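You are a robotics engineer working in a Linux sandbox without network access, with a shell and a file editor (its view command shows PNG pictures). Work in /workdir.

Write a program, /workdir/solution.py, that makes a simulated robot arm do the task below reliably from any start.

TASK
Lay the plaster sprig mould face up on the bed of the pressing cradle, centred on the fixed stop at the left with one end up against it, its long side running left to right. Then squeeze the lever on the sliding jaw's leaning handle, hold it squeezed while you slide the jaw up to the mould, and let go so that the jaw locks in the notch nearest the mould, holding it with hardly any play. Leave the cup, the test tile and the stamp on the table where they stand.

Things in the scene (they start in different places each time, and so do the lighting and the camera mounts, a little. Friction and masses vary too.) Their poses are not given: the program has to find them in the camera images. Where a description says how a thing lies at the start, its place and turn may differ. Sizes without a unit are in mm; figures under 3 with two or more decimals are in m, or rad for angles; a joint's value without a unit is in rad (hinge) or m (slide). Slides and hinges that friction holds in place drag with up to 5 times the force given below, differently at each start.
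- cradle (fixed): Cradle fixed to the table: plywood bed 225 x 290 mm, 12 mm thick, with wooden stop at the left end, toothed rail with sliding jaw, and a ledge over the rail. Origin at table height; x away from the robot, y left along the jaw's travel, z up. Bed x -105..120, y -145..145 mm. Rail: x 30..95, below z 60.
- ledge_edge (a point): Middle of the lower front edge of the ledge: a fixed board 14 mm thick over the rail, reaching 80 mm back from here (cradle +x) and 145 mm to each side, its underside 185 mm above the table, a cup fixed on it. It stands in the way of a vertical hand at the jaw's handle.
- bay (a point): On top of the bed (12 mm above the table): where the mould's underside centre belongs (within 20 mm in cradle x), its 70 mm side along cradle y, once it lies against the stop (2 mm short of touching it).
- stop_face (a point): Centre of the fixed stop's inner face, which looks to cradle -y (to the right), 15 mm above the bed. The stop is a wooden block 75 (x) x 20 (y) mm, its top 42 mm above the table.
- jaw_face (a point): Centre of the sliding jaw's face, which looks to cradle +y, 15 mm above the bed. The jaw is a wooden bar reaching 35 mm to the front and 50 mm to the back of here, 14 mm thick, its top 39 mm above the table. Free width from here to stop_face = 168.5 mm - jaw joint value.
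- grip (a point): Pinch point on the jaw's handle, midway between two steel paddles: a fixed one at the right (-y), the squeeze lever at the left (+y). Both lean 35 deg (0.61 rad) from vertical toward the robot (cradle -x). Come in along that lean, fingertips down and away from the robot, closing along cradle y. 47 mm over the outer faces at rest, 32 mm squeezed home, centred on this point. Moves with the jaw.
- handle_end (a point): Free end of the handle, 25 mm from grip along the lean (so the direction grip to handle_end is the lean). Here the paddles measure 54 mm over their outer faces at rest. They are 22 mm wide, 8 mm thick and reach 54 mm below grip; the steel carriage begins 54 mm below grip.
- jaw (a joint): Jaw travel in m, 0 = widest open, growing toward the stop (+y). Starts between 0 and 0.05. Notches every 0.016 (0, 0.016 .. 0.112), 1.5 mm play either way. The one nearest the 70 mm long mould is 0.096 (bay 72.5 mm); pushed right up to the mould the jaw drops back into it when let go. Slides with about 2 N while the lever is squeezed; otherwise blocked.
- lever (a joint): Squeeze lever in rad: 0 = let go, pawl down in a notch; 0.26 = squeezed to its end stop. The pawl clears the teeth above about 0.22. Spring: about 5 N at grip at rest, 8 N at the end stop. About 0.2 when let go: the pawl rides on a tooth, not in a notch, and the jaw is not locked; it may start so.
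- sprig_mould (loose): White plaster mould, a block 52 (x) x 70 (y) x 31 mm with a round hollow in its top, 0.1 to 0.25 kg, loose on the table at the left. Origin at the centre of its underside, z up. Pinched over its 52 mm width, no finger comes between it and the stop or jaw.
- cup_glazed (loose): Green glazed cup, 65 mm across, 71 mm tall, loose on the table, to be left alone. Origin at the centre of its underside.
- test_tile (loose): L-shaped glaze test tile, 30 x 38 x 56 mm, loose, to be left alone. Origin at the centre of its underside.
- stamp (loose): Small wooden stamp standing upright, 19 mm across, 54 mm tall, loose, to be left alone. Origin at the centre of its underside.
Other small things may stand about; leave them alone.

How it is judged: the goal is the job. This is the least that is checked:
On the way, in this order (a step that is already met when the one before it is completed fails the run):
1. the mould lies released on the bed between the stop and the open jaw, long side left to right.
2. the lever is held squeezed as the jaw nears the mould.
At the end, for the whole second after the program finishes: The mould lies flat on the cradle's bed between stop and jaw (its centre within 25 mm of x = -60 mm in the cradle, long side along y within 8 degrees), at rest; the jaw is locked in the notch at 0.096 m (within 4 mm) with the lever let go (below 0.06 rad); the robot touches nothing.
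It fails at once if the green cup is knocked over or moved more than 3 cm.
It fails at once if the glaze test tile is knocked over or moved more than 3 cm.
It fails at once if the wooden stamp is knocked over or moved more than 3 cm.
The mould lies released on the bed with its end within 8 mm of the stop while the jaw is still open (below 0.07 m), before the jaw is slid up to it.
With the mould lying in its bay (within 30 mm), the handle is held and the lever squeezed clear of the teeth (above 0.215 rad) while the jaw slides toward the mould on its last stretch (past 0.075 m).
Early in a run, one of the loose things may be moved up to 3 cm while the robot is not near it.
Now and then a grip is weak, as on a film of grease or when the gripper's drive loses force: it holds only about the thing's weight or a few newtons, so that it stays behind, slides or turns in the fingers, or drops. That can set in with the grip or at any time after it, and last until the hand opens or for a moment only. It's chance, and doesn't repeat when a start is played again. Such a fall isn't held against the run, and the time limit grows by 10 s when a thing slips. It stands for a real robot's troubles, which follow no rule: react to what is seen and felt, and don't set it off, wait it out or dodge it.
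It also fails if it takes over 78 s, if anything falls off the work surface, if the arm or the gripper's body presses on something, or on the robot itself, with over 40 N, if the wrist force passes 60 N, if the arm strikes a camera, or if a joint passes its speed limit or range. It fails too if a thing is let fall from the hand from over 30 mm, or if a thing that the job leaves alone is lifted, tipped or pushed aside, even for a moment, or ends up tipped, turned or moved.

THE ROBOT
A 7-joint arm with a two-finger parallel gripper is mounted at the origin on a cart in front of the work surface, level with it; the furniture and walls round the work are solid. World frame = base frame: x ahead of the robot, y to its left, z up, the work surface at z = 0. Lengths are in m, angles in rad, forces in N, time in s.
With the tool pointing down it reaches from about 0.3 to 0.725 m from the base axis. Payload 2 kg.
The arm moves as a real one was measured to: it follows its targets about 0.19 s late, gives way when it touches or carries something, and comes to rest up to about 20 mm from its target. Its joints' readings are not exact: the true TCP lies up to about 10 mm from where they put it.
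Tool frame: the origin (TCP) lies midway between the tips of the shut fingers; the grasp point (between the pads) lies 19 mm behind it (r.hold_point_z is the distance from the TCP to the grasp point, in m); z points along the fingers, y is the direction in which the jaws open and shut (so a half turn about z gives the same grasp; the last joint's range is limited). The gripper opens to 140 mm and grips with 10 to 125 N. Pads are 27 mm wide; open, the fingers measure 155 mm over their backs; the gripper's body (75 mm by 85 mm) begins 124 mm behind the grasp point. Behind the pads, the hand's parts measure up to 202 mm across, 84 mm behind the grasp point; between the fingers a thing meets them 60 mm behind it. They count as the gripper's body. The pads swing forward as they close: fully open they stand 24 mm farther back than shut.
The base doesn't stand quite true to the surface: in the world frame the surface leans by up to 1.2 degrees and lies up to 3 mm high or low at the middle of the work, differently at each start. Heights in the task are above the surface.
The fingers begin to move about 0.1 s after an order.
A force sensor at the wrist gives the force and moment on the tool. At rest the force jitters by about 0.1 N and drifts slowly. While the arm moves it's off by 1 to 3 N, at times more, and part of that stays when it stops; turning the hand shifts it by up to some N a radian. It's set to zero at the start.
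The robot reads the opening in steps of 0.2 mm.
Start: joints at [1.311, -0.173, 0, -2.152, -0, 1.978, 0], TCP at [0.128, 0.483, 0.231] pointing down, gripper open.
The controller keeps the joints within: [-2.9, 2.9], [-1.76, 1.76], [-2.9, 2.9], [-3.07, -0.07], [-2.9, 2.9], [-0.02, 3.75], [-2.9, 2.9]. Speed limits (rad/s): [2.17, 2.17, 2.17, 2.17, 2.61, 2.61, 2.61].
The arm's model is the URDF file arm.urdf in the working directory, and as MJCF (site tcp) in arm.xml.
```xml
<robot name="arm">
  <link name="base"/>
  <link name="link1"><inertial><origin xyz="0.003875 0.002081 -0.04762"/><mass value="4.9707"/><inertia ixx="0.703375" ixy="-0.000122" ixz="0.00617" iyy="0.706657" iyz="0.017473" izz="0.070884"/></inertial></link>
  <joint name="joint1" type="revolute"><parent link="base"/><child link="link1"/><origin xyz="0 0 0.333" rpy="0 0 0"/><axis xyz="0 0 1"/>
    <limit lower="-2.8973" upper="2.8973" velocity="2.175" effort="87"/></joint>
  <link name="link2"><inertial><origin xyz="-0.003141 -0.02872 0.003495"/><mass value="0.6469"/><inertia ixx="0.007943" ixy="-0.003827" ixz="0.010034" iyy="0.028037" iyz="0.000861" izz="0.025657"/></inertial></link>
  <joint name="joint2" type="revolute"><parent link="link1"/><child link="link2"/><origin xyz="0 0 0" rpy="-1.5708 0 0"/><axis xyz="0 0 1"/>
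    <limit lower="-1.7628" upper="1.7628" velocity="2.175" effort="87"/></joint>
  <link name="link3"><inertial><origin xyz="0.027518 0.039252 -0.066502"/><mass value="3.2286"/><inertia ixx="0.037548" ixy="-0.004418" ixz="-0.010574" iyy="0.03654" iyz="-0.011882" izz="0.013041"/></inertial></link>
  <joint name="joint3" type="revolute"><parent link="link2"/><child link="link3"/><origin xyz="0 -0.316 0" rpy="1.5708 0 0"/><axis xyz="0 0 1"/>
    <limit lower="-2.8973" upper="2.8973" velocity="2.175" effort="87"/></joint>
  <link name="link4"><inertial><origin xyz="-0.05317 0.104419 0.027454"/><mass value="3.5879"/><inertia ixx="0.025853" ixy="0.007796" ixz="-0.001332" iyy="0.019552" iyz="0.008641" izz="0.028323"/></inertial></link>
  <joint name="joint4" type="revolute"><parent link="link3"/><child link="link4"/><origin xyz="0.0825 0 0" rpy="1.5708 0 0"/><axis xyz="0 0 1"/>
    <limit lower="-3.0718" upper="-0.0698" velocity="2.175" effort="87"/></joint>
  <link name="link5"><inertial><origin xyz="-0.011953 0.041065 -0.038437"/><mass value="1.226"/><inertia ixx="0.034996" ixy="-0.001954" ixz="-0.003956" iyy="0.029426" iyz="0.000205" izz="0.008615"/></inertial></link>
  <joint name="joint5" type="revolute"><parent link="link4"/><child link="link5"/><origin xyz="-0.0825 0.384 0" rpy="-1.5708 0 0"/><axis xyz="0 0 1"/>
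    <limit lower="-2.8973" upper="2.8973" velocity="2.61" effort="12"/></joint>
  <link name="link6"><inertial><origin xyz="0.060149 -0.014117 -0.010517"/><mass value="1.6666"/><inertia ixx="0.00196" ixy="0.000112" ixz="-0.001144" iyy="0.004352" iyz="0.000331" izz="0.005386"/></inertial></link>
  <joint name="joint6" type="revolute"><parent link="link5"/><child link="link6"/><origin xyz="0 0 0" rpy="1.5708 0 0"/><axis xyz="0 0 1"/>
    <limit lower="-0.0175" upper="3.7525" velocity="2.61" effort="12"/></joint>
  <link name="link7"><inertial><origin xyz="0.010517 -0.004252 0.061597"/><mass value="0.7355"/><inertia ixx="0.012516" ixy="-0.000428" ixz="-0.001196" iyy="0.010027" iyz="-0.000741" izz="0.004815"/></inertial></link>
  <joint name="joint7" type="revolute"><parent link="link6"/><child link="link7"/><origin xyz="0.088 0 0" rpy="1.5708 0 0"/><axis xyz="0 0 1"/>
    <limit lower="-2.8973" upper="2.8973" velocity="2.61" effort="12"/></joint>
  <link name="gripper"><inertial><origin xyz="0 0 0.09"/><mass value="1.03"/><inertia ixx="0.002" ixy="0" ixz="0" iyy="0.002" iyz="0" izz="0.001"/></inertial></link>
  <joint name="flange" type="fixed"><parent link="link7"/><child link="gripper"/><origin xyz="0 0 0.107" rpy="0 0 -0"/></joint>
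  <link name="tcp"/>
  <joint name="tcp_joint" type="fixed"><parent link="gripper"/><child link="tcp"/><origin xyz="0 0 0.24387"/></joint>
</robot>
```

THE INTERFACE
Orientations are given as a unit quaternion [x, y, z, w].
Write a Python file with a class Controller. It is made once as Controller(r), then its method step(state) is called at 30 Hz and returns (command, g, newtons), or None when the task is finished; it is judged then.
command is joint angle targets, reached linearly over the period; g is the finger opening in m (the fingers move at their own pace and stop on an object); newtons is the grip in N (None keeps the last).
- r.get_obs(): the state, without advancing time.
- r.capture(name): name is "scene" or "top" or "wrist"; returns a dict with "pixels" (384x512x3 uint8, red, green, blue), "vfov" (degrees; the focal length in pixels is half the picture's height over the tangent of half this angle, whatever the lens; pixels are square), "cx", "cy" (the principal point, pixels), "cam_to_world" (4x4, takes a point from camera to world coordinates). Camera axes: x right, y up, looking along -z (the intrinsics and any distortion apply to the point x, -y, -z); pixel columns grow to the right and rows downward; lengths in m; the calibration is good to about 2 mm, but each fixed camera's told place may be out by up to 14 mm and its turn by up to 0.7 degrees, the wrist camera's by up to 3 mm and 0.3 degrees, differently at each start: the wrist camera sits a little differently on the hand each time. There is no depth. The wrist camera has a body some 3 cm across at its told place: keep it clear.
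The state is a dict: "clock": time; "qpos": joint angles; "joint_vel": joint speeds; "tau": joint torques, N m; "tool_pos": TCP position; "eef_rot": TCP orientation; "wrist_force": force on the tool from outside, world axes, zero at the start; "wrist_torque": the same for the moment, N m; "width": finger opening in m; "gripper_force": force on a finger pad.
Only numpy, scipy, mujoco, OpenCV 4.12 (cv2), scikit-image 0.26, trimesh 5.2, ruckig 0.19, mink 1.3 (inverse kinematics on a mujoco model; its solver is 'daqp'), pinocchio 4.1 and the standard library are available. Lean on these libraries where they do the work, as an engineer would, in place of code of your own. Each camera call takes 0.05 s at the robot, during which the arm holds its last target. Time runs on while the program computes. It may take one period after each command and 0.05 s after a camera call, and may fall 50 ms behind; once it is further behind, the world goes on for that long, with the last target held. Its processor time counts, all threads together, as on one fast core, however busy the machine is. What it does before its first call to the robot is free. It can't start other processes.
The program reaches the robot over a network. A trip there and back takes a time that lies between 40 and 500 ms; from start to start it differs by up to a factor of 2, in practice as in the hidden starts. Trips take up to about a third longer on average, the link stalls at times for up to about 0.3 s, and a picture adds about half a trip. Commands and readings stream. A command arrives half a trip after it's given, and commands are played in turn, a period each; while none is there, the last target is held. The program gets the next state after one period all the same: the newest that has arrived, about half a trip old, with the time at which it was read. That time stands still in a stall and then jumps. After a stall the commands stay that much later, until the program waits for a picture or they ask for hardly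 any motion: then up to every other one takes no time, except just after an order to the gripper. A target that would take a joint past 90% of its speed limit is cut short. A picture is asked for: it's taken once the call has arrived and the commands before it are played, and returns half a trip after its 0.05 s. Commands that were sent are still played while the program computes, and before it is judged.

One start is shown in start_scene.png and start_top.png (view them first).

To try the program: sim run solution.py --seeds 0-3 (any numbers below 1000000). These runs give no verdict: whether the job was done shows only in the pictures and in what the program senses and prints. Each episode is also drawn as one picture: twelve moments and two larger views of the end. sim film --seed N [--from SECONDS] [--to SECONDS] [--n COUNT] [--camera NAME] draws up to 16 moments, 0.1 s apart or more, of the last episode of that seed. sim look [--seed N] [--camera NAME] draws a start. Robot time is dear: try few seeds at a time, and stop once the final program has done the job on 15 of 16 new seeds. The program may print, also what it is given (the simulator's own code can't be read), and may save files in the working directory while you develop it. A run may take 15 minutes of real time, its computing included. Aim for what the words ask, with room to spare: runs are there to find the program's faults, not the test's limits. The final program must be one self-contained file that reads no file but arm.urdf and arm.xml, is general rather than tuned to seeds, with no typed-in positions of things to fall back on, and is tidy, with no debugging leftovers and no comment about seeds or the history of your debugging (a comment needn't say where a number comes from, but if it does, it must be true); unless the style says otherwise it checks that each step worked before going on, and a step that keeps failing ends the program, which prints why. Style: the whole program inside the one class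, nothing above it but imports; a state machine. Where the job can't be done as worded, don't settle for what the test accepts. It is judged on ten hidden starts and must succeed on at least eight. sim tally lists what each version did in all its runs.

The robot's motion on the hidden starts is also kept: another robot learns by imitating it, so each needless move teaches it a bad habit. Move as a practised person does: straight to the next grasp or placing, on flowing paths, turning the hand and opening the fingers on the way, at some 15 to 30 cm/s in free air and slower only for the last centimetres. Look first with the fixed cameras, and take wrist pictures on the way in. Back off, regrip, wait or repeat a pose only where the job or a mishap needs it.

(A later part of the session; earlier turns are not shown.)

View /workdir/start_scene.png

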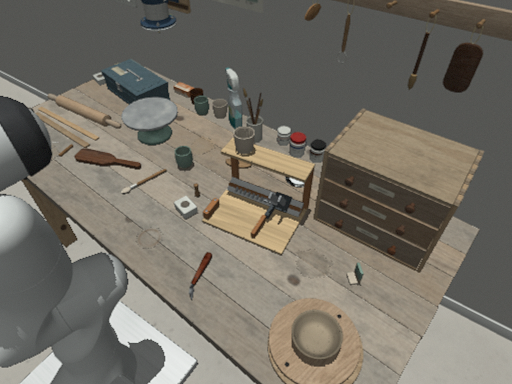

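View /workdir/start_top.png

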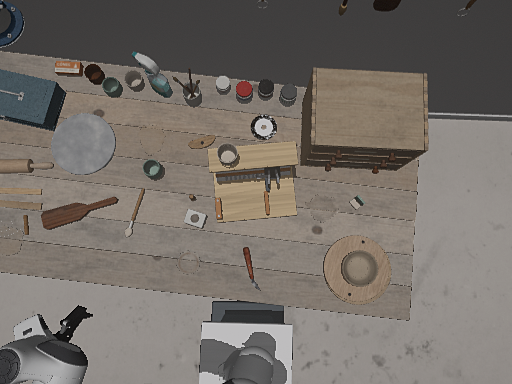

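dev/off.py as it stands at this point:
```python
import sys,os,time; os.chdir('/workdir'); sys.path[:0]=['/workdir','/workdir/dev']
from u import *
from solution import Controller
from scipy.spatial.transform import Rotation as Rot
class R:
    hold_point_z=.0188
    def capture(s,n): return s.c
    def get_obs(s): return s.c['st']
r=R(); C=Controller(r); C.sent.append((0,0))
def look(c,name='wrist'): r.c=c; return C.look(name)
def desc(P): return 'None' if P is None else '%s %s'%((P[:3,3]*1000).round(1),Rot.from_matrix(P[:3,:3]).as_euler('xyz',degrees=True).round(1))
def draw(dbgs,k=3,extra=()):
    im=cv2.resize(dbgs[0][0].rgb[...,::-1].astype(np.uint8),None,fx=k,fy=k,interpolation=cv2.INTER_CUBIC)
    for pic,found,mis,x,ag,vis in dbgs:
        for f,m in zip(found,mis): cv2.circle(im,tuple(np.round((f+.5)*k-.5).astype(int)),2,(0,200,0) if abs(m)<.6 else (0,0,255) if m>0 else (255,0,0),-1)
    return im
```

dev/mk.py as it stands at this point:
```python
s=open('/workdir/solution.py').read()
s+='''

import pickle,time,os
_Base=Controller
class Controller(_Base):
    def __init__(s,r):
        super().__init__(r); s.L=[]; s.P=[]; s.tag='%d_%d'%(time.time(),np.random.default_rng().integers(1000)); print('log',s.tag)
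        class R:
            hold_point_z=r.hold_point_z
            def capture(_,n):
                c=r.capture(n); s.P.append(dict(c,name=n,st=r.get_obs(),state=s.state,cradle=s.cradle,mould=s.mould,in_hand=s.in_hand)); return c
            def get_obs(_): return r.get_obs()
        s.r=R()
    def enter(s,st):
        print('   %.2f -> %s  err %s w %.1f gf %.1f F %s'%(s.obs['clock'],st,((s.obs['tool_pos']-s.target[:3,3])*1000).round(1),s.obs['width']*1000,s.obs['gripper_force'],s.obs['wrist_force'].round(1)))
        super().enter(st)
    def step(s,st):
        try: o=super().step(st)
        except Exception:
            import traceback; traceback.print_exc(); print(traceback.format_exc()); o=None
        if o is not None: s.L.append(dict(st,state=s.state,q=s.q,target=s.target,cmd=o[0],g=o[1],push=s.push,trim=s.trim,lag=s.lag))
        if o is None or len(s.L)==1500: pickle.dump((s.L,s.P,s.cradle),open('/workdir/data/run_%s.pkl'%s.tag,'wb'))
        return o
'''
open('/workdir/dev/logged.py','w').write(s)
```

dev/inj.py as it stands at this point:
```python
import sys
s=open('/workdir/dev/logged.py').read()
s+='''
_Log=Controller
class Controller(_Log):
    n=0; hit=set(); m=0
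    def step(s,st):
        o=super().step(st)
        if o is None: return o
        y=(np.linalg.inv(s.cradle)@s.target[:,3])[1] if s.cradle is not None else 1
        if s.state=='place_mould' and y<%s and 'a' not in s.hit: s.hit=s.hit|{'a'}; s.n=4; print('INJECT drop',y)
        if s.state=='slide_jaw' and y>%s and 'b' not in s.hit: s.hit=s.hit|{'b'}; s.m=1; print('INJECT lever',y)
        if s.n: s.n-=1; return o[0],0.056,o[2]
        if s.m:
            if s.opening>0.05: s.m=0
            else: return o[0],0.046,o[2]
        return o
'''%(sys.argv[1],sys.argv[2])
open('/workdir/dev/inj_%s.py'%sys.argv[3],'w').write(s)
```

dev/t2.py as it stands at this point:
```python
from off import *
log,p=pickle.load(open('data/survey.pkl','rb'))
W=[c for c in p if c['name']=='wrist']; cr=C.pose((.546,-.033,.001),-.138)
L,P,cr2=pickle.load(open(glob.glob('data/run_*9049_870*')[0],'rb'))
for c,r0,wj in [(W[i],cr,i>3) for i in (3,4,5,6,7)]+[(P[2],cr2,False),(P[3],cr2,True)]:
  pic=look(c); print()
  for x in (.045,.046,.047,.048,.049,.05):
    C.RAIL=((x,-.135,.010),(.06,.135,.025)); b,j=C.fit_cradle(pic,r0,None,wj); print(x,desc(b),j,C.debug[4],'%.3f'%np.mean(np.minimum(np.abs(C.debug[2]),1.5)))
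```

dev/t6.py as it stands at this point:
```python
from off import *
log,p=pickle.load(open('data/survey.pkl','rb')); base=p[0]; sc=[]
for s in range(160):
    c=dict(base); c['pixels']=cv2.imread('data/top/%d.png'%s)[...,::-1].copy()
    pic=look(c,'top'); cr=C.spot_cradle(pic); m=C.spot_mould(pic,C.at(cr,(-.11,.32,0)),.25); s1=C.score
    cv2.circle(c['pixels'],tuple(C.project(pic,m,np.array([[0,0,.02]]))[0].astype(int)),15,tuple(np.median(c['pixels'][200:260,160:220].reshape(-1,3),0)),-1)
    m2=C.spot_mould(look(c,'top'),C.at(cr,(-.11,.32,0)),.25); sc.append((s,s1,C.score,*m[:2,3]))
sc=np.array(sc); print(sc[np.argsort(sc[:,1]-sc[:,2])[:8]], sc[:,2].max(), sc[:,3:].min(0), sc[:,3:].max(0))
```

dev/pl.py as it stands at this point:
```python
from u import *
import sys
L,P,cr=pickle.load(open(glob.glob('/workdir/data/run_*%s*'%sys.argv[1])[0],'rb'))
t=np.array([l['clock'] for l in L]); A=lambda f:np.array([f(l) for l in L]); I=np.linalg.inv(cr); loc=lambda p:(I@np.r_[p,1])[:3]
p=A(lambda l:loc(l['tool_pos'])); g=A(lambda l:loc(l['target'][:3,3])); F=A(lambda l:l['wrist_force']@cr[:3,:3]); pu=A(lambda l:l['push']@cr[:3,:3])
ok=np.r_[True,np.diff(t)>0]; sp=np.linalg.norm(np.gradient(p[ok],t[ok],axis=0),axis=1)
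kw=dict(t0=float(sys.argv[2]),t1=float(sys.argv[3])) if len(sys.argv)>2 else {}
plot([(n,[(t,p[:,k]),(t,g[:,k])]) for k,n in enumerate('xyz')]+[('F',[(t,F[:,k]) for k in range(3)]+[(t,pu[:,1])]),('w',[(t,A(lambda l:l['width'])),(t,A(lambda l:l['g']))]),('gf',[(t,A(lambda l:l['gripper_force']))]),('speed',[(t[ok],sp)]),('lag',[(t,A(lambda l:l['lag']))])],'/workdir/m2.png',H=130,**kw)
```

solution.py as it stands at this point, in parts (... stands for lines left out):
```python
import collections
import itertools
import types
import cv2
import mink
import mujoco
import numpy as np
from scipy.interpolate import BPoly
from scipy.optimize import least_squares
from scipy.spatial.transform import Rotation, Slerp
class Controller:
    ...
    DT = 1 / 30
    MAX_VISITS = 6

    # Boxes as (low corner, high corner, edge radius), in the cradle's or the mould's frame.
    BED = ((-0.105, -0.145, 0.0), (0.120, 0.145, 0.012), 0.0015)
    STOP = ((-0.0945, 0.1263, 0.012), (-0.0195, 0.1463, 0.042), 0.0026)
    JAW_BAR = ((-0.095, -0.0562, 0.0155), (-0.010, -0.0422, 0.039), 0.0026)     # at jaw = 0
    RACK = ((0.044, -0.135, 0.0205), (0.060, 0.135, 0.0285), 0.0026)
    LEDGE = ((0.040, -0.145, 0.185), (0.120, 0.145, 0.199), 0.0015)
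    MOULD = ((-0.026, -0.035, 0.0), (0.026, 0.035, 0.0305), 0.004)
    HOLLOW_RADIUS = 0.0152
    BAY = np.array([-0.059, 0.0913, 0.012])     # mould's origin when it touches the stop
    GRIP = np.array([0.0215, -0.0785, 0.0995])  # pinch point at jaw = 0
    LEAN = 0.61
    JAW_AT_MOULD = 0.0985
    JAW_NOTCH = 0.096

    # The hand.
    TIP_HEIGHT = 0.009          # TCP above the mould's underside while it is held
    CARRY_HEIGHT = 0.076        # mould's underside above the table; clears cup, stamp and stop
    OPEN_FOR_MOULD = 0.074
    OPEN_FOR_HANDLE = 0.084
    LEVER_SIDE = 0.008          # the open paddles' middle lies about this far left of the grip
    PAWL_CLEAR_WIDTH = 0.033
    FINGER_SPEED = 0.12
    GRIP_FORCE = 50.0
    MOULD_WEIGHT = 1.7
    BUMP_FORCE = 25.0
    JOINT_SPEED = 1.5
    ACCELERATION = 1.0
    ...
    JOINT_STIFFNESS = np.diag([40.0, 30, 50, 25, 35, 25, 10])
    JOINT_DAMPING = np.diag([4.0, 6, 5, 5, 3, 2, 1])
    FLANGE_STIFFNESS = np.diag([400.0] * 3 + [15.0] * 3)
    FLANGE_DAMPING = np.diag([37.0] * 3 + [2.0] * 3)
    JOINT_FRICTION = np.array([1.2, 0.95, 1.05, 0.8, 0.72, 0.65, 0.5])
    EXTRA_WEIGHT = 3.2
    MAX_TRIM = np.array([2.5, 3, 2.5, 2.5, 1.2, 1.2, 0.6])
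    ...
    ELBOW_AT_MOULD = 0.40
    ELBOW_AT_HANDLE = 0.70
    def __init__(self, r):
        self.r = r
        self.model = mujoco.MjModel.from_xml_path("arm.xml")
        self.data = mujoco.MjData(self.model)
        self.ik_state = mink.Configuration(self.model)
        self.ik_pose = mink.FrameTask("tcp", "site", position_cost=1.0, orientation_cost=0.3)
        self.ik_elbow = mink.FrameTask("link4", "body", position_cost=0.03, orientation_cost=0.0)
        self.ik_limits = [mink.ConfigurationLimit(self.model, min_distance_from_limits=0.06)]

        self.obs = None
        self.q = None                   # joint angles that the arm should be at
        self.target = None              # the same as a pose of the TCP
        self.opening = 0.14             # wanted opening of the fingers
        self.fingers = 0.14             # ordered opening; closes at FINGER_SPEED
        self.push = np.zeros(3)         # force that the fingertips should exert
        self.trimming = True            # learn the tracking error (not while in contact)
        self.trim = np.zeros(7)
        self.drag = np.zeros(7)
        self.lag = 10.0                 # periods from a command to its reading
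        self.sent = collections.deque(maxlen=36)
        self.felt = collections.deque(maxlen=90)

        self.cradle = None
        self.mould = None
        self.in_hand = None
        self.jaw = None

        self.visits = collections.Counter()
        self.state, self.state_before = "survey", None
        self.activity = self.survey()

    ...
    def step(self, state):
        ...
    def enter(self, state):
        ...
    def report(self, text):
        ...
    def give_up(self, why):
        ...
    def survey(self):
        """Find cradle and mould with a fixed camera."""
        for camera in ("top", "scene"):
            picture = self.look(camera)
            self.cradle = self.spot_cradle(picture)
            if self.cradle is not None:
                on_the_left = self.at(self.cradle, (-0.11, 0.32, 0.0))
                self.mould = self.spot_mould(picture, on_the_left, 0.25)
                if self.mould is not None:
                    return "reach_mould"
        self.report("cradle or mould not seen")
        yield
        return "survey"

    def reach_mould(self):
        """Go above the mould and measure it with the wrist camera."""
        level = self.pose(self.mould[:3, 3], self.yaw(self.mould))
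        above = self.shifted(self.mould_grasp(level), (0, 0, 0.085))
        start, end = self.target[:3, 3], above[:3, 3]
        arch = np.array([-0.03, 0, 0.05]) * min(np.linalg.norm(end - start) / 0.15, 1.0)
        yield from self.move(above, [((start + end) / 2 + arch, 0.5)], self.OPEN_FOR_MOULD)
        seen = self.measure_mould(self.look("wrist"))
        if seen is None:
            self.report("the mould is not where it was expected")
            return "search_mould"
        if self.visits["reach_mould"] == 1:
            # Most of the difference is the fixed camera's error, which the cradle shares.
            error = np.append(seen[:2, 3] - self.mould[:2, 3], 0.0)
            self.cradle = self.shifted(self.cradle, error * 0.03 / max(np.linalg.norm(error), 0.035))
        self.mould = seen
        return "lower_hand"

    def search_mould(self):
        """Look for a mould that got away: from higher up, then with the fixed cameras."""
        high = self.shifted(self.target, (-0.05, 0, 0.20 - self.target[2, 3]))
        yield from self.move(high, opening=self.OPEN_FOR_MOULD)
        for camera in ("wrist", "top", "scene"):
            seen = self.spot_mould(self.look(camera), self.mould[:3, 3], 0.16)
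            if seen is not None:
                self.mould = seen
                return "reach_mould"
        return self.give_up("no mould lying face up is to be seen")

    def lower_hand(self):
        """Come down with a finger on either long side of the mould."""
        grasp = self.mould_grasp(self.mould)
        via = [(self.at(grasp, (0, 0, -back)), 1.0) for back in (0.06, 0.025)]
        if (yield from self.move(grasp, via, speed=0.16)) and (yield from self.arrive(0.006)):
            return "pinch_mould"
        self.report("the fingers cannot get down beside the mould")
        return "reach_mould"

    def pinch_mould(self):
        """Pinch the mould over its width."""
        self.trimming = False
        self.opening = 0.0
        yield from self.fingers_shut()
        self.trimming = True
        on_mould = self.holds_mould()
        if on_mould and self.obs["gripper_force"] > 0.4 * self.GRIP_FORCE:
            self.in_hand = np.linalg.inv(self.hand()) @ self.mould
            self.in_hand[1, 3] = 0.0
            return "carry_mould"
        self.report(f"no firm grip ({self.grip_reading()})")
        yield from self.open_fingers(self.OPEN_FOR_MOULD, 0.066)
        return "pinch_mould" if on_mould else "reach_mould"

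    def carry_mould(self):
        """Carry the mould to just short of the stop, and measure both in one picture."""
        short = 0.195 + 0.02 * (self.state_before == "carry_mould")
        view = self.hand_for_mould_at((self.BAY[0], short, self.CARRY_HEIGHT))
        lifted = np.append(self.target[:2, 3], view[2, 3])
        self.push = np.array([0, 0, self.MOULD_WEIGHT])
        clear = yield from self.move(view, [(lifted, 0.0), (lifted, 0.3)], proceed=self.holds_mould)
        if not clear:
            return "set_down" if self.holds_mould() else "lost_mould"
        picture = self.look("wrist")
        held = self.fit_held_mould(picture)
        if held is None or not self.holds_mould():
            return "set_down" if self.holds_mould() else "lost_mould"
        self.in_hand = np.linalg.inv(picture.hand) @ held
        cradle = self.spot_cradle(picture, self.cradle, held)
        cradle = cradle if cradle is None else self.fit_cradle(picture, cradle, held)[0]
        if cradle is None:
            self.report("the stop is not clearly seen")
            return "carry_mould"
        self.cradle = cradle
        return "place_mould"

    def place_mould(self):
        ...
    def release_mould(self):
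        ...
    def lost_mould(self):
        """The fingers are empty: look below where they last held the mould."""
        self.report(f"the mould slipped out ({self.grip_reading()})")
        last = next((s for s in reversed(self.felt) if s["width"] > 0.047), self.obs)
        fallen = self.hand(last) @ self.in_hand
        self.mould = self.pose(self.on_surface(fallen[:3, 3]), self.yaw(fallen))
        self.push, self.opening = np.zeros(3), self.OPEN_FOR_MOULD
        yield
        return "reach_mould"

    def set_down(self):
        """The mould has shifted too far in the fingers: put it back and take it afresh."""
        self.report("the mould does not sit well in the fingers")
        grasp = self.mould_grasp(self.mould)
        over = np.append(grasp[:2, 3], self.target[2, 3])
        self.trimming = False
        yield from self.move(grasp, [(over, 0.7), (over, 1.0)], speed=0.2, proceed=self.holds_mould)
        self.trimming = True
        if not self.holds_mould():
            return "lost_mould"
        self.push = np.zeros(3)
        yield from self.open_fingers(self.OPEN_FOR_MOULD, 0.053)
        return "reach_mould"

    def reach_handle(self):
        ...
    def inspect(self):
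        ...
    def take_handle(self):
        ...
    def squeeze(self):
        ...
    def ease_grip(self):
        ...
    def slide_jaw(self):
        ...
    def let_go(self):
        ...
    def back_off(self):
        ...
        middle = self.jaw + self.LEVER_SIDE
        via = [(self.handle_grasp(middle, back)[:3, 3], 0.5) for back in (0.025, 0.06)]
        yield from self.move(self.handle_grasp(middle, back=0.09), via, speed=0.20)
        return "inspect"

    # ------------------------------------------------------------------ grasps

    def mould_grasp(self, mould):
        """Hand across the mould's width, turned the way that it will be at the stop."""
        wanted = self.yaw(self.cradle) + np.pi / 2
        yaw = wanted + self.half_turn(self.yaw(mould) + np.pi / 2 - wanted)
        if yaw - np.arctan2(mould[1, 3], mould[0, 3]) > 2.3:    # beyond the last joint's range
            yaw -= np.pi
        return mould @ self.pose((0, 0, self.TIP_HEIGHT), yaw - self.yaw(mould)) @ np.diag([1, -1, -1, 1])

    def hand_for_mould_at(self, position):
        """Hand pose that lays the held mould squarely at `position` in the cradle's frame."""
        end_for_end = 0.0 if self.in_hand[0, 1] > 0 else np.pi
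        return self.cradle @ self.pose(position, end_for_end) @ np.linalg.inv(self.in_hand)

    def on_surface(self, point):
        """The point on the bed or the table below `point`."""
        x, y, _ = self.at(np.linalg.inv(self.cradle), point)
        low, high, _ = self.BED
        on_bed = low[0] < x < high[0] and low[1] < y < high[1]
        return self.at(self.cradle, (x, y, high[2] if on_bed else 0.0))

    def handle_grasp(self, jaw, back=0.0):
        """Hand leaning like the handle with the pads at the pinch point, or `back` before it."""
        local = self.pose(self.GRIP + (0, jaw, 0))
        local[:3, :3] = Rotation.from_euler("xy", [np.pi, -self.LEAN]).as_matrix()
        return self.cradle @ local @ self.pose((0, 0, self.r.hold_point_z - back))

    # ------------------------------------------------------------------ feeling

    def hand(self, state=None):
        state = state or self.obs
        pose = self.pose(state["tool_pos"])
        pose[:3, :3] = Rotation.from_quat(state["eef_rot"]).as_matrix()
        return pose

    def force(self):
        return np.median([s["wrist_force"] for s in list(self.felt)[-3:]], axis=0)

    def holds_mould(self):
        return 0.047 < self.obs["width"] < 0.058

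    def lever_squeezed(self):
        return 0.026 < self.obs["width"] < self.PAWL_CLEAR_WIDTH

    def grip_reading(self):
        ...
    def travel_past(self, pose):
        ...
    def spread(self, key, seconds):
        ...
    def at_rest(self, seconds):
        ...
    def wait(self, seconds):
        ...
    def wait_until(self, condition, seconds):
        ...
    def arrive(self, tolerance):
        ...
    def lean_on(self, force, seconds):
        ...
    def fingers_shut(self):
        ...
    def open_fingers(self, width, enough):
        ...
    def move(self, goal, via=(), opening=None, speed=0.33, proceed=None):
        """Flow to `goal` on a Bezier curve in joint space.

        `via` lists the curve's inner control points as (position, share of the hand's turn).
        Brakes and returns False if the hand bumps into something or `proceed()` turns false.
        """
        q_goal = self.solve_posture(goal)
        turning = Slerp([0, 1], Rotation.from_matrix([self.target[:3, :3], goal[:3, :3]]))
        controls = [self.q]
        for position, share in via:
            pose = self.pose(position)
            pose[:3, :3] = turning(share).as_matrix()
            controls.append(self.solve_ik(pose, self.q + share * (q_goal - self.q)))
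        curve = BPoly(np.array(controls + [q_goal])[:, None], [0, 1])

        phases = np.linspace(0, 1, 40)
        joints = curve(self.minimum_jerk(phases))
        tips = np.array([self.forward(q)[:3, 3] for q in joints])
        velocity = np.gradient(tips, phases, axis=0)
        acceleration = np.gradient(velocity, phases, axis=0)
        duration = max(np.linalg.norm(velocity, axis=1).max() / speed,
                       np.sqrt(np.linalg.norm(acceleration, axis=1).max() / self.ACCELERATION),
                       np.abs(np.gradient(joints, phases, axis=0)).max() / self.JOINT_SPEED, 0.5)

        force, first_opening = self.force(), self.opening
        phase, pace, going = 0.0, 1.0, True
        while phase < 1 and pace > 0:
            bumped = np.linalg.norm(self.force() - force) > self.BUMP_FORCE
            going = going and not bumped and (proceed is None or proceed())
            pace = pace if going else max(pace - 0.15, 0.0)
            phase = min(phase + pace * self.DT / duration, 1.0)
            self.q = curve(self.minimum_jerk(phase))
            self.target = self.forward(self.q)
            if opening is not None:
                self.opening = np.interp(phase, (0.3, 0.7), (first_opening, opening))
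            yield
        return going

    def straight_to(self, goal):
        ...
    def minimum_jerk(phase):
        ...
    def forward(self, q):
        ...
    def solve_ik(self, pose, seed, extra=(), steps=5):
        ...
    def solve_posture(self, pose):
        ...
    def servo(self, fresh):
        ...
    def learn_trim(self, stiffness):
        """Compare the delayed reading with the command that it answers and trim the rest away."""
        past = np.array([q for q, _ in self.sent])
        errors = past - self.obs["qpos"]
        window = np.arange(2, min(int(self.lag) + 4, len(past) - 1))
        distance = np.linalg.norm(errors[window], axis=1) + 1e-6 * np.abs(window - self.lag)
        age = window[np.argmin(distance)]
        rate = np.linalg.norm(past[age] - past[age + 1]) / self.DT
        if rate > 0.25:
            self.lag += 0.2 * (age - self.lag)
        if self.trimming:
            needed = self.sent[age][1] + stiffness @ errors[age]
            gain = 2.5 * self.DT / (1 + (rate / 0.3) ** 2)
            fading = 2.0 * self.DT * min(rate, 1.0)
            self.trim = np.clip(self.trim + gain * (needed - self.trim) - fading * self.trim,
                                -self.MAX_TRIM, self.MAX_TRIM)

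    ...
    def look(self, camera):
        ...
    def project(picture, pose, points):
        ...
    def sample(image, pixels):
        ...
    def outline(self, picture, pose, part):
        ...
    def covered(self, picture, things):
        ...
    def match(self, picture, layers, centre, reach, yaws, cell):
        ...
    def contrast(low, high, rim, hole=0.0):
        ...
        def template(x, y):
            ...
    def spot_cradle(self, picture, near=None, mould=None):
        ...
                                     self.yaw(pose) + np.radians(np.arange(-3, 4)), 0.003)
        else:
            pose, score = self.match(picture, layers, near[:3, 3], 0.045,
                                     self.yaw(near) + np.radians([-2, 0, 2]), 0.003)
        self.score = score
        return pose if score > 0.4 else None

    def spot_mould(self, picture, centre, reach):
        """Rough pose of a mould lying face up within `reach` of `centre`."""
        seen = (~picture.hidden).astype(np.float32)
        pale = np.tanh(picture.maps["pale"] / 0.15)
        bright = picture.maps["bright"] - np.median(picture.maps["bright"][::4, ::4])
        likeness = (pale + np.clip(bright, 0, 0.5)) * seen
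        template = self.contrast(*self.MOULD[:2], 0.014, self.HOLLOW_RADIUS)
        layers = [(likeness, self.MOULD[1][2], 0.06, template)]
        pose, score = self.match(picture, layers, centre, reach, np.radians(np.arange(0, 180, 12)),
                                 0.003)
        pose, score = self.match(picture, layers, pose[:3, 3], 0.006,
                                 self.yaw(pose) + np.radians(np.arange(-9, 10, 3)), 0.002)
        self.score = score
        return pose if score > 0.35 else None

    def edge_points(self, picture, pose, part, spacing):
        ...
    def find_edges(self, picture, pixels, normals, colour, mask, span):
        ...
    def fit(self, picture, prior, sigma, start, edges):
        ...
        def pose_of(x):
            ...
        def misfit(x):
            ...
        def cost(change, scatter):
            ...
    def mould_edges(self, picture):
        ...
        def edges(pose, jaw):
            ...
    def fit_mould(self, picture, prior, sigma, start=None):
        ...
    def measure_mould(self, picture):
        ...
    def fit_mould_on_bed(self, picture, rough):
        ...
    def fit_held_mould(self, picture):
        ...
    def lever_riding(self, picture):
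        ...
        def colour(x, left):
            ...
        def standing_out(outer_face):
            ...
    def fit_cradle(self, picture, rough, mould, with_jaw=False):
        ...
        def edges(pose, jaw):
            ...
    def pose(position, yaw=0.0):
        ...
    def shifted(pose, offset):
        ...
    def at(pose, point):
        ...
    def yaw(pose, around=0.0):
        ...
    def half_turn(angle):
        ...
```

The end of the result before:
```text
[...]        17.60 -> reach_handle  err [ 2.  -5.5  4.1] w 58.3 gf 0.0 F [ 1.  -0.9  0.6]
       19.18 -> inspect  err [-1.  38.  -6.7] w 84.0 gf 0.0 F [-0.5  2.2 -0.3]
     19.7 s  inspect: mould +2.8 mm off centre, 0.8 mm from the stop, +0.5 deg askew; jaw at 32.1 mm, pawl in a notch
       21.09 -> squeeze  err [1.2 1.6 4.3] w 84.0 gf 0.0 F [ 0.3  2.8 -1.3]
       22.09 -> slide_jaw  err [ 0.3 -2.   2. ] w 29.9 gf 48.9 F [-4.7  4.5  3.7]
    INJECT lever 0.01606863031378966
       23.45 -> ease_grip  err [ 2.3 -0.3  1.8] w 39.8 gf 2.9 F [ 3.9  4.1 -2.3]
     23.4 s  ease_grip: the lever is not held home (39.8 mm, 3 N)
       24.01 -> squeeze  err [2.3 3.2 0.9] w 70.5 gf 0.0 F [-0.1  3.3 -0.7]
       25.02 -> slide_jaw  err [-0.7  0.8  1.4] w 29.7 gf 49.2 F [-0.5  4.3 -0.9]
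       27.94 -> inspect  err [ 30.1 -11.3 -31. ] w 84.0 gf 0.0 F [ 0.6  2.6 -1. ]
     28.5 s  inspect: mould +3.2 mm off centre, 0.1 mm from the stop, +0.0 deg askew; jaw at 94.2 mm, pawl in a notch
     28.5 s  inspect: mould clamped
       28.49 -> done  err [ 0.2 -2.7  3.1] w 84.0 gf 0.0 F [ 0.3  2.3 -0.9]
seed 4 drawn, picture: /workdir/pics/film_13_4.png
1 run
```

```bash
cd /workdir; sim film --seed 2 --from 7.3 --to 12 --n 16 --camera wrist; sim film --seed 3 --from 6.8 --to 9.8 --n 16 --camera wrist; python dev/pl.py 1267_97 7 13
```

```text
picture: /workdir/pics/part_1_2.png
picture: /workdir/pics/part_2_3.png
```

View /workdir/pics/part_1_2.png

View /workdir/pics/part_2_3.png

View /workdir/m2.png

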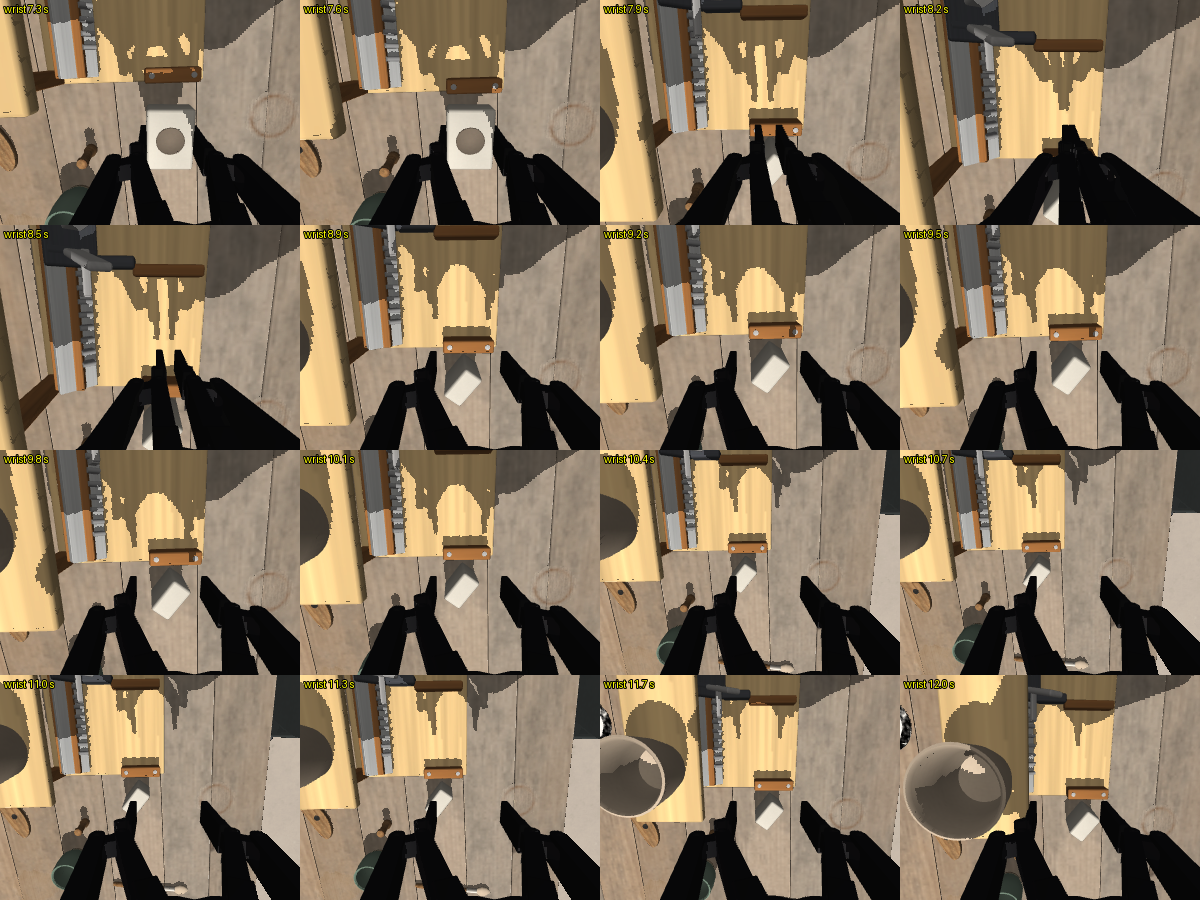

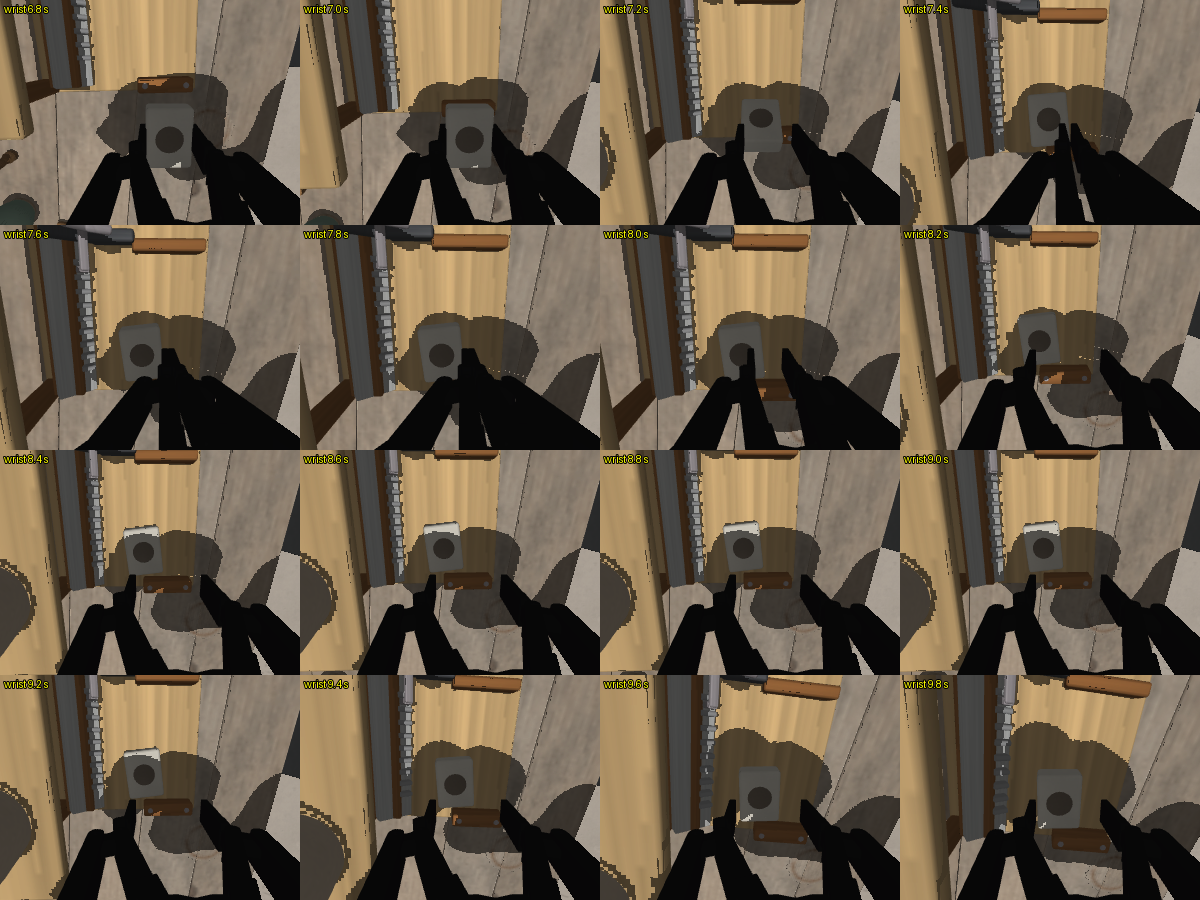

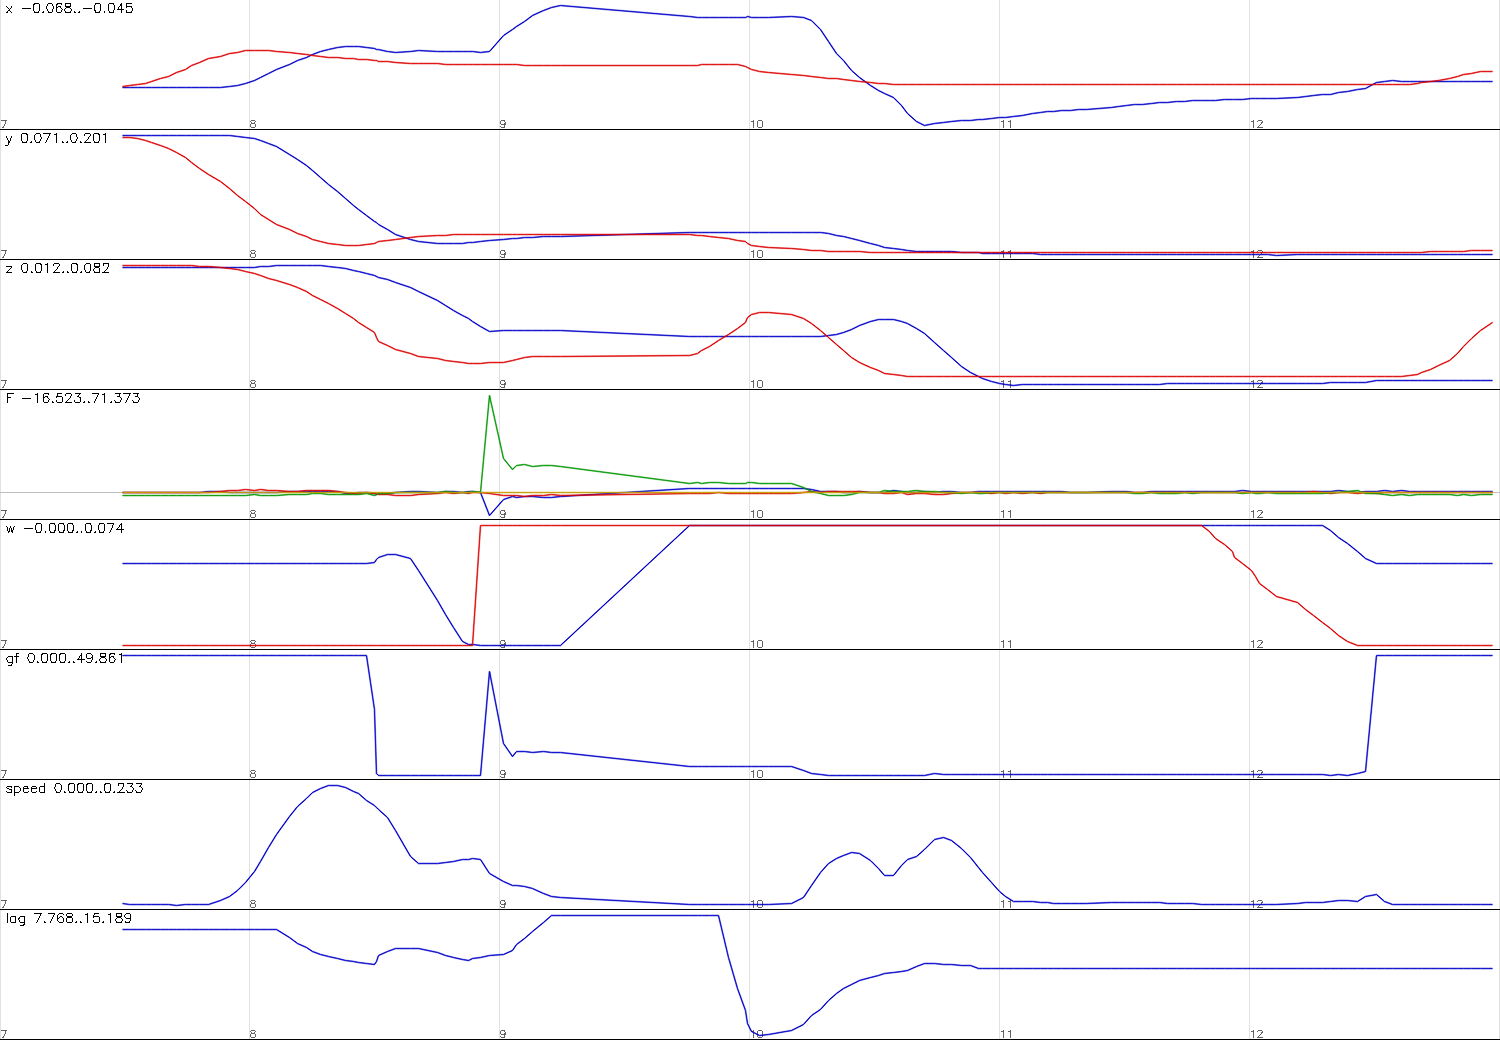

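```bash
cd /workdir; python - <<'E'
s=open('solution.py').read()
def rep(a,b):
    global s
    assert a in s,a
    s=s.replace(a,b)
def between(a,b,new):
    global s
    i=s.index(a); j=s.index(b,i); s=s[:i]+new+s[j:]
rep("    MOULD = ((","    LEDGE_CUP = ((0.045, 0.030, 0.199), (0.115, 0.120, 0.275), 0.0)\n    REAR = ((0.040, -0.145, 0.0), (0.120, 0.145, 0.275), 0.0)       # rail, ledge and cup\n    MOULD = ((")
rep("    # The hand.\n",'''    # The hand. Its bulk, as boxes in the tool frame: linkage, body and wrist, camera.
    HAND_BULK = (((-0.020, -0.068, -0.150), (0.020, 0.068, -0.080)),
                 ((-0.045, -0.045, -0.330), (0.045, 0.045, -0.143)),
                 ((-0.100, 0.003, -0.245), (-0.045, 0.039, -0.205)))
''')
between("        level = self.pose(self.mould","        seen = self.measure_mould",'''        grasp = self.mould_grasp(self.pose(self.mould[:3, 3], self.yaw(self.mould)))
        if grasp is None:
            return self.give_up("the mould lies out of reach under the ledge")
        above = grasp @ self.pose((0, 0, -self.HOVER))
        start, end = self.target[:3, 3], above[:3, 3]
        arch = np.array([-0.03, 0, 0.05]) * min(np.linalg.norm(end - start) / 0.15, 1.0)
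        via = [((start + end) / 2 + arch, 0.5)]
        if start[2] < end[2] - 0.02:
            via.insert(0, (self.at(self.target, (0, 0, start[2] - end[2])), 0.0))
        if not (yield from self.move(above, via, self.OPEN_FOR_MOULD)):
            return "search_mould"
''')
rep("    CARRY_HEIGHT =","    HOVER = 0.085               # how far short of the grasp the mould is measured\n    CARRY_HEIGHT =")
rep('self.mould[:3, 3], 0.16)','self.mould[:3, 3], 0.16, least=0.55)')
rep('''        grasp = self.mould_grasp(self.mould)
        via = [(self.at''','''        grasp = self.grasp = self.mould_grasp(self.mould)
        if grasp is None:
            return self.give_up("the mould lies out of reach under the ledge")
        via = [(self.at''')
rep('''        grasp = self.mould_grasp(self.mould)
        over = np.append(grasp[:2, 3], self.target[2, 3])
        self.trimming = False
        yield from self.move(grasp, [(over, 0.7), (over, 1.0)], speed=0.2, proceed=self.holds_mould)''','''        over = self.at(self.grasp, (0, 0, -self.CARRY_HEIGHT))
        via = [(over, 1.0), (over, 1.0), (self.at(self.grasp, (0, 0, -0.02)), 1.0)]
        self.trimming = False
        yield from self.move(self.grasp, via, speed=0.15, proceed=self.holds_mould)''')
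rep("        self.in_hand = None\n","        self.grasp = None               # where the hand took the mould\n        self.in_hand = None             # the mould's pose in the tool frame\n")
rep('''            self.in_hand = np.linalg.inv(self.hand()) @ self.mould
            self.in_hand[1, 3] = 0.0
''','''            self.in_hand = self.squared_by_pads(np.linalg.inv(self.hand()) @ self.mould)
''')
rep("short = 0.195 +","short = 0.203 +")
rep('''        lifted = np.append(self.target[:2, 3], view[2, 3])
''','''        lifted = self.at(self.target, (0, 0, self.target[2, 3] - view[2, 3]))
''')
between("    def mould_grasp(self","    def hand_for_mould_at",'''    def mould_grasp(self, mould):
        """Hand across the mould's width, turned the way that it will be at the stop.

        It leans toward the robot if the ledge is in the way; None if that does not help.
        """
        wanted = self.yaw(self.cradle) + np.pi / 2
        yaw = wanted + self.half_turn(self.yaw(mould) + np.pi / 2 - wanted)
        if yaw - np.arctan2(mould[1, 3], mould[0, 3]) > 2.3:    # beyond the last joint's range
            yaw -= np.pi
        square = self.pose((0, 0, self.TIP_HEIGHT), yaw - self.yaw(mould)) @ np.diag([1, -1, -1, 1])
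        for lean in (0.0, 0.08, 0.16, 0.24):
            grasp = mould @ square
            grasp[:3, :3] = Rotation.from_rotvec(-lean * self.cradle[:3, 1]).as_matrix() @ grasp[:3, :3]
            if self.ledge_clearance(grasp) > 0.008:
                return grasp
        return None

    def ledge_clearance(self, grasp):
        """Least distance between ledge and hand on the hand's way in to `grasp`."""
        bulk = np.vstack([np.mgrid[a[0]:b[0]:5j, a[1]:b[1]:9j, a[2] - self.HOVER:b[2]:16j].reshape(3, -1).T
                          for a, b in self.HAND_BULK])
        local = np.linalg.inv(self.cradle) @ grasp
        points = bulk @ local[:3, :3].T + local[:3, 3]
        return min(np.linalg.norm(points - np.clip(points, low, high), axis=1).min()
                   for low, high, _ in (self.LEDGE, self.LEDGE_CUP))

    def squared_by_pads(self, in_hand):
        """The closing pads centre the mould between them and turn its sides parallel to theirs."""
        centre = self.pose((0, 0, self.MOULD[1][2] / 2))
        in_hand = in_hand @ centre
        turn, _ = Rotation.align_vectors([0, np.sign(in_hand[1, 0]), 0], in_hand[:3, 0])
        in_hand[:3, :3] = turn.as_matrix() @ in_hand[:3, :3]
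        in_hand[1, 3] = 0.0
        return in_hand @ np.linalg.inv(centre)

''')
rep('''        return 0.047 < self.obs["width"] < 0.058''','''        return 0.047 < self.obs["width"] < 0.058 and self.obs["gripper_force"] > 2.0''')
rep('''    def force(self):
        return np.median([s["wrist_force"] for s in list(self.felt)[-3:]], axis=0)''','''    def load(self):
        """Size of the force at the wrist, without its brief spikes."""
        return np.median([np.linalg.norm(s["wrist_force"]) for s in list(self.felt)[-3:]])''')
rep("force, first_opening = self.force(), self.opening","bump, first_opening = max(self.BUMP_FORCE, self.load() + 10), self.opening")
rep('''            bumped = np.linalg.norm(self.force() - force) > self.BUMP_FORCE
            going = going and not bumped and''','''            going = going and self.load() < bump and''')
rep("        if self.trimming:\n","        if self.trimming and self.load() < 10:\n")
rep("def spot_mould(self, picture, centre, reach):","def spot_mould(self, picture, centre, reach, least=0.35):")
rep("        seen = (~picture.hidden).astype(np.float32)\n","        seen = 1 - self.covered(picture, [(self.cradle, self.REAR)])\n")
rep("return pose if score > 0.35 else None","return pose if score > least else None")
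rep('s["width"] > 0.047), self.obs)','s["width"] > 0.047 and s["gripper_force"] > 2.0), self.obs)')
rep('''        last = next((s for s in reversed(self.felt) if s["width"] > 0.047 and s["gripper_force"] > 2.0), self.obs)''','''        last = next((s for s in reversed(self.felt) if self.holds_mould(s)), self.obs)''')
rep('''    def holds_mould(self):
        return 0.047 < self.obs["width"] < 0.058 and self.obs["gripper_force"] > 2.0''','''    def holds_mould(self, state=None):
        state = state or self.obs
        return 0.047 < state["width"] < 0.058 and state["gripper_force"] > 2.0''')
rep('''        on_mould = self.holds_mould()
        if on_mould and''','''        on_mould = abs(self.obs["width"] - 0.051) < 0.004
        if on_mould and''')
open('solution.py','w').write(s)
E
cd dev; cat > t7.py <<'E'
from off import *
log,p=pickle.load(open('data/survey.pkl','rb')); base=p[0]; sc=[]
for s in range(160):
    c=dict(base); c['pixels']=cv2.imread('data/top/%d.png'%s)[...,::-1].copy()
    pic=look(c,'top'); C.cradle=cr=C.spot_cradle(pic); m=C.spot_mould(pic,C.at(cr,(-.11,.32,0)),.25); g=C.mould_grasp(m); sc.append((s,C.score,np.arccos(-g[2,2]),C.ledge_clearance(g),*(np.linalg.inv(cr)@m)[:2,3]))
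sc=np.array(sc); print(sc[np.argsort(sc[:,3])[:6]],sc[:,1].min(),sc[:,2].max())
C.cradle=C.pose((.55,0,0))
for x in (-.059,-.04,-.03,-.02,-.01,0,.01,.05): g=C.mould_grasp(C.cradle@C.pose((x,.09,.012))); print(x,None if g is None else (g[:3,2].round(2),round(C.ledge_clearance(g),3)))
for f in sorted(glob.glob('data/run_*'))[1:]:
    L,P,cr=pickle.load(open(f,'rb'))
    for c in P:
        if c['name']=='wrist' and c['state'] in('inspect','reach_mould'):
            C.cradle=c['cradle']; pic=look(c); C.spot_mould(pic,c['mould'][:3,3],.07); a=C.score; cv=C.covered(pic,[(C.cradle,C.REAR)]); print(c['state'][:3],'%.2f/%.2f'%(a,cv.mean()),end='  ')
    print()
E
python t7.py; cd ..; python dev/mk.py; python dev/inj.py 0.185 -0.01 a; python dev/inj.py 0.15 1 b; F="-> \(lower\|pinch\|release\|take\|back\|let\)"; sim run dev/inj_b.py --seeds 3| grep -v -- "$F"; sim run dev/inj_a.py --seeds 5 | grep -v -- "$F"
```

```text
[[136.       1.1013   0.       0.0152   0.0008   0.2405]
 [ 73.       0.9032   0.       0.0188  -0.0164   0.2462]
 [ 99.       1.2682   0.       0.0193  -0.0004   0.2431]
 [ 25.       0.9558   0.       0.0243   0.0472   0.2648]
 [ 44.       0.9744   0.       0.0269  -0.0044   0.2668]
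 [ 54.       1.0562   0.       0.0288  -0.0362   0.2527]] 0.5737472176551819 0.0
-0.059 (array([ 0.,  0., -1.]), np.float64(0.031))
-0.04 (array([ 0.,  0., -1.]), np.float64(0.012))
-0.03 (array([ 0.08,  0.  , -1.  ]), np.float64(0.015))
-0.02 (array([ 0.16,  0.  , -0.99]), np.float64(0.017))
-0.01 (array([ 0.24,  0.  , -0.97]), np.float64(0.02))
0 (array([ 0.24,  0.  , -0.97]), np.float64(0.01))
0.01 None
0.05 None
rea 1.11/0.20  ins 1.27/0.44  ins 1.39/0.46  
rea 0.00/0.98  ins 1.23/0.43  ins 1.33/0.46  ins 1.33/0.46  ins 1.33/0.46  ins 1.33/0.46  
rea 0.72/0.20  ins 1.37/0.43  ins 1.43/0.46  
rea 0.06/0.72  ins 1.25/0.43  ins 1.26/0.47  
rea 0.07/0.75  rea 0.06/0.74  rea 0.07/0.73  ins 1.23/0.43  ins 1.37/0.45  
rea 0.00/0.91  ins 0.84/0.42  ins 0.93/0.46  
rea 0.00/1.00  rea 0.14/0.87  ins 1.22/0.43  ins 1.21/0.47  
seed 3: ran (37.06 s, 0.06 s of it while the program computed)
  peaks (forces smoothed over 0.04 s; joint_speed as a share of its limit): {'wrist_N': 15.34, 'joint_speed': 0.69}
  printed:
    log 1799221505_390
       0.23 -> reach_mould  err [ 0. -0. -0.] w 140.1 gf 0.0 F [-0.2 -0.3 -0.2]
      2.8 s  reach_mould: the mould is not where it was expected
       2.81 -> search_mould  err [0.7 1.4 2.2] w 74.1 gf 0.0 F [-0.  -0.3 -0.6]
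       6.03 -> reach_mould  err [1.5 4.4 0.3] w 74.1 gf 0.0 F [-0.1 -0.1 -0.4]
       11.17 -> carry_mould  err [2.7 0.9 0.7] w 49.7 gf 50.1 F [ 0.2 -0.5  1. ]
       13.46 -> place_mould  err [ 1.3 -0.6  1.9] w 49.7 gf 49.8 F [-0.1  0.1 -2.1]
    INJECT drop 0.14762438071946649
       14.49 -> lost_mould  err [ 2.4  9.9 15.6] w 19.1 gf 0.0 F [ 0.1 -0.8 -0.1]
     14.5 s  lost_mould: the mould slipped out (19.1 mm, 0 N)
       14.53 -> reach_mould  err [ 2.5  6.1 13.6] w 10.7 gf 0.0 F [-0.1 -0.7 -0. ]
     15.9 s  reach_mould: the mould is not where it was expected
       15.87 -> search_mould  err [-1.6  2.2 -0.9] w 74.1 gf 0.0 F [-0.  -0.2 -0.6]
       17.07 -> reach_mould  err [0.9 1.5 4.6] w 74.1 gf 0.0 F [-0.1  0.1 -0.3]
     18.5 s  reach_mould: the mould is not where it was expected
       18.48 -> search_mould  err [ 0.6  2.  -1.3] w 74.1 gf 0.0 F [-0.   0.  -0.4]
       19.68 -> reach_mould  err [-1.2  0.2  1.6] w 74.1 gf 0.0 F [ 0.2  0.2 -0.2]
       22.73 -> carry_mould  err [ 0.9 -0.4  0.4] w 49.7 gf 50.6 F [-0.4 -0.3  0.9]
       24.32 -> place_mould  err [-1.2  4.5  0.7] w 49.7 gf 50.4 F [-0.2  0.1 -1.6]
       27.30 -> reach_handle  err [ 1.7 -5.6  2.2] w 55.5 gf 0.0 F [-0.4 -0.7 -0.4]
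       28.80 -> inspect  err [-1.2 18.4  1.8] w 84.0 gf 0.0 F [-0.7 -1.7  0.6]
     29.1 s  inspect: mould +2.9 mm off centre, 0.4 mm from the stop, +0.1 deg askew; jaw at -1.4 mm, pawl on a tooth
       30.43 -> squeeze  err [-1.1  1.6  4.6] w 84.0 gf 0.0 F [ 0.7 -1.7 -0.4]
       31.33 -> slide_jaw  err [ 0.5 -2.   1.9] w 29.9 gf 48.5 F [-6.1 -0.5  6.4]
       35.27 -> inspect  err [13.6 -7.8 -8.9] w 84.0 gf 0.0 F [-0.7 -1.   0.5]
     35.6 s  inspect: mould +3.3 mm off centre, 0.4 mm from the stop, -0.7 deg askew; jaw at 93.6 mm, pawl in a notch
     35.6 s  inspect: mould clamped
       35.62 -> done  err [ 0.4 -1.5  3.1] w 84.0 gf 0.0 F [ 0.2 -0.8 -0.4]
seed 3 drawn, picture: /workdir/pics/film_14_3.png
1 run
seed 5: ran (19.8 s)
  peaks (forces smoothed over 0.04 s; joint_speed as a share of its limit): {'wrist_N': 2.12, 'joint_speed': 0.63}
  printed:
    log 1799221611_565
       0.46 -> reach_mould  err [0. 0. 0.] w 140.1 gf 0.0 F [ 0.1 -0.   0.1]
      3.5 s  reach_mould: the mould is not where it was expected
       3.52 -> search_mould  err [-0.2  0.2  1.2] w 74.1 gf 0.0 F [-0.9 -1.  -0.3]
       4.82 -> reach_mould  err [-0.9  0.9  1.1] w 74.1 gf 0.0 F [-0.8 -0.9 -0.8]
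      6.2 s  reach_mould: the mould is not where it was expected
       6.23 -> search_mould  err [ 1.3 -1.9 -2.8] w 74.1 gf 0.0 F [-1.1 -1.3 -0.1]
       7.48 -> reach_mould  err [-0.9  1.7  1.5] w 74.1 gf 0.0 F [-0.3 -0.9  0.1]
      8.9 s  reach_mould: the mould is not where it was expected
       8.91 -> search_mould  err [ 1.8 -0.1 -1.3] w 74.1 gf 0.0 F [-0.7 -1.3 -0.2]
       10.25 -> reach_mould  err [-1.1  0.6  0.9] w 74.1 gf 0.0 F [-0.6 -1.5 -0.2]
     11.7 s  reach_mould: the mould is not where it was expected
       11.72 -> search_mould  err [ 1.7  0.6 -0.8] w 74.1 gf 0.0 F [-1.1 -0.9  0.1]
       12.95 -> reach_mould  err [-1.3  0.3  0.8] w 74.1 gf 0.0 F [-0.7 -1.2 -0.4]
     14.4 s  reach_mould: the mould is not where it was expected
       14.36 -> search_mould  err [ 1.6 -0.8 -1.9] w 74.1 gf 0.0 F [-0.7 -1.1  0.1]
       15.72 -> reach_mould  err [-2.5 -0.6 -0.7] w 74.1 gf 0.0 F [-0.7 -1.3  0. ]
     17.1 s  reach_mould: the mould is not where it was expected
       17.15 -> search_mould  err [ 2.2  0.4 -1.1] w 74.1 gf 0.0 F [-0.1 -1.4  0.4]
       18.40 -> reach_mould  err [-1.4  0.3  0.8] w 74.1 gf 0.0 F [-0.9 -1.2  0.1]
     18.4 s  search_mould: giving up, the step 'reach_mould' keeps failing
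seed 5 drawn, picture: /workdir/pics/film_15_5.png
1 run
```

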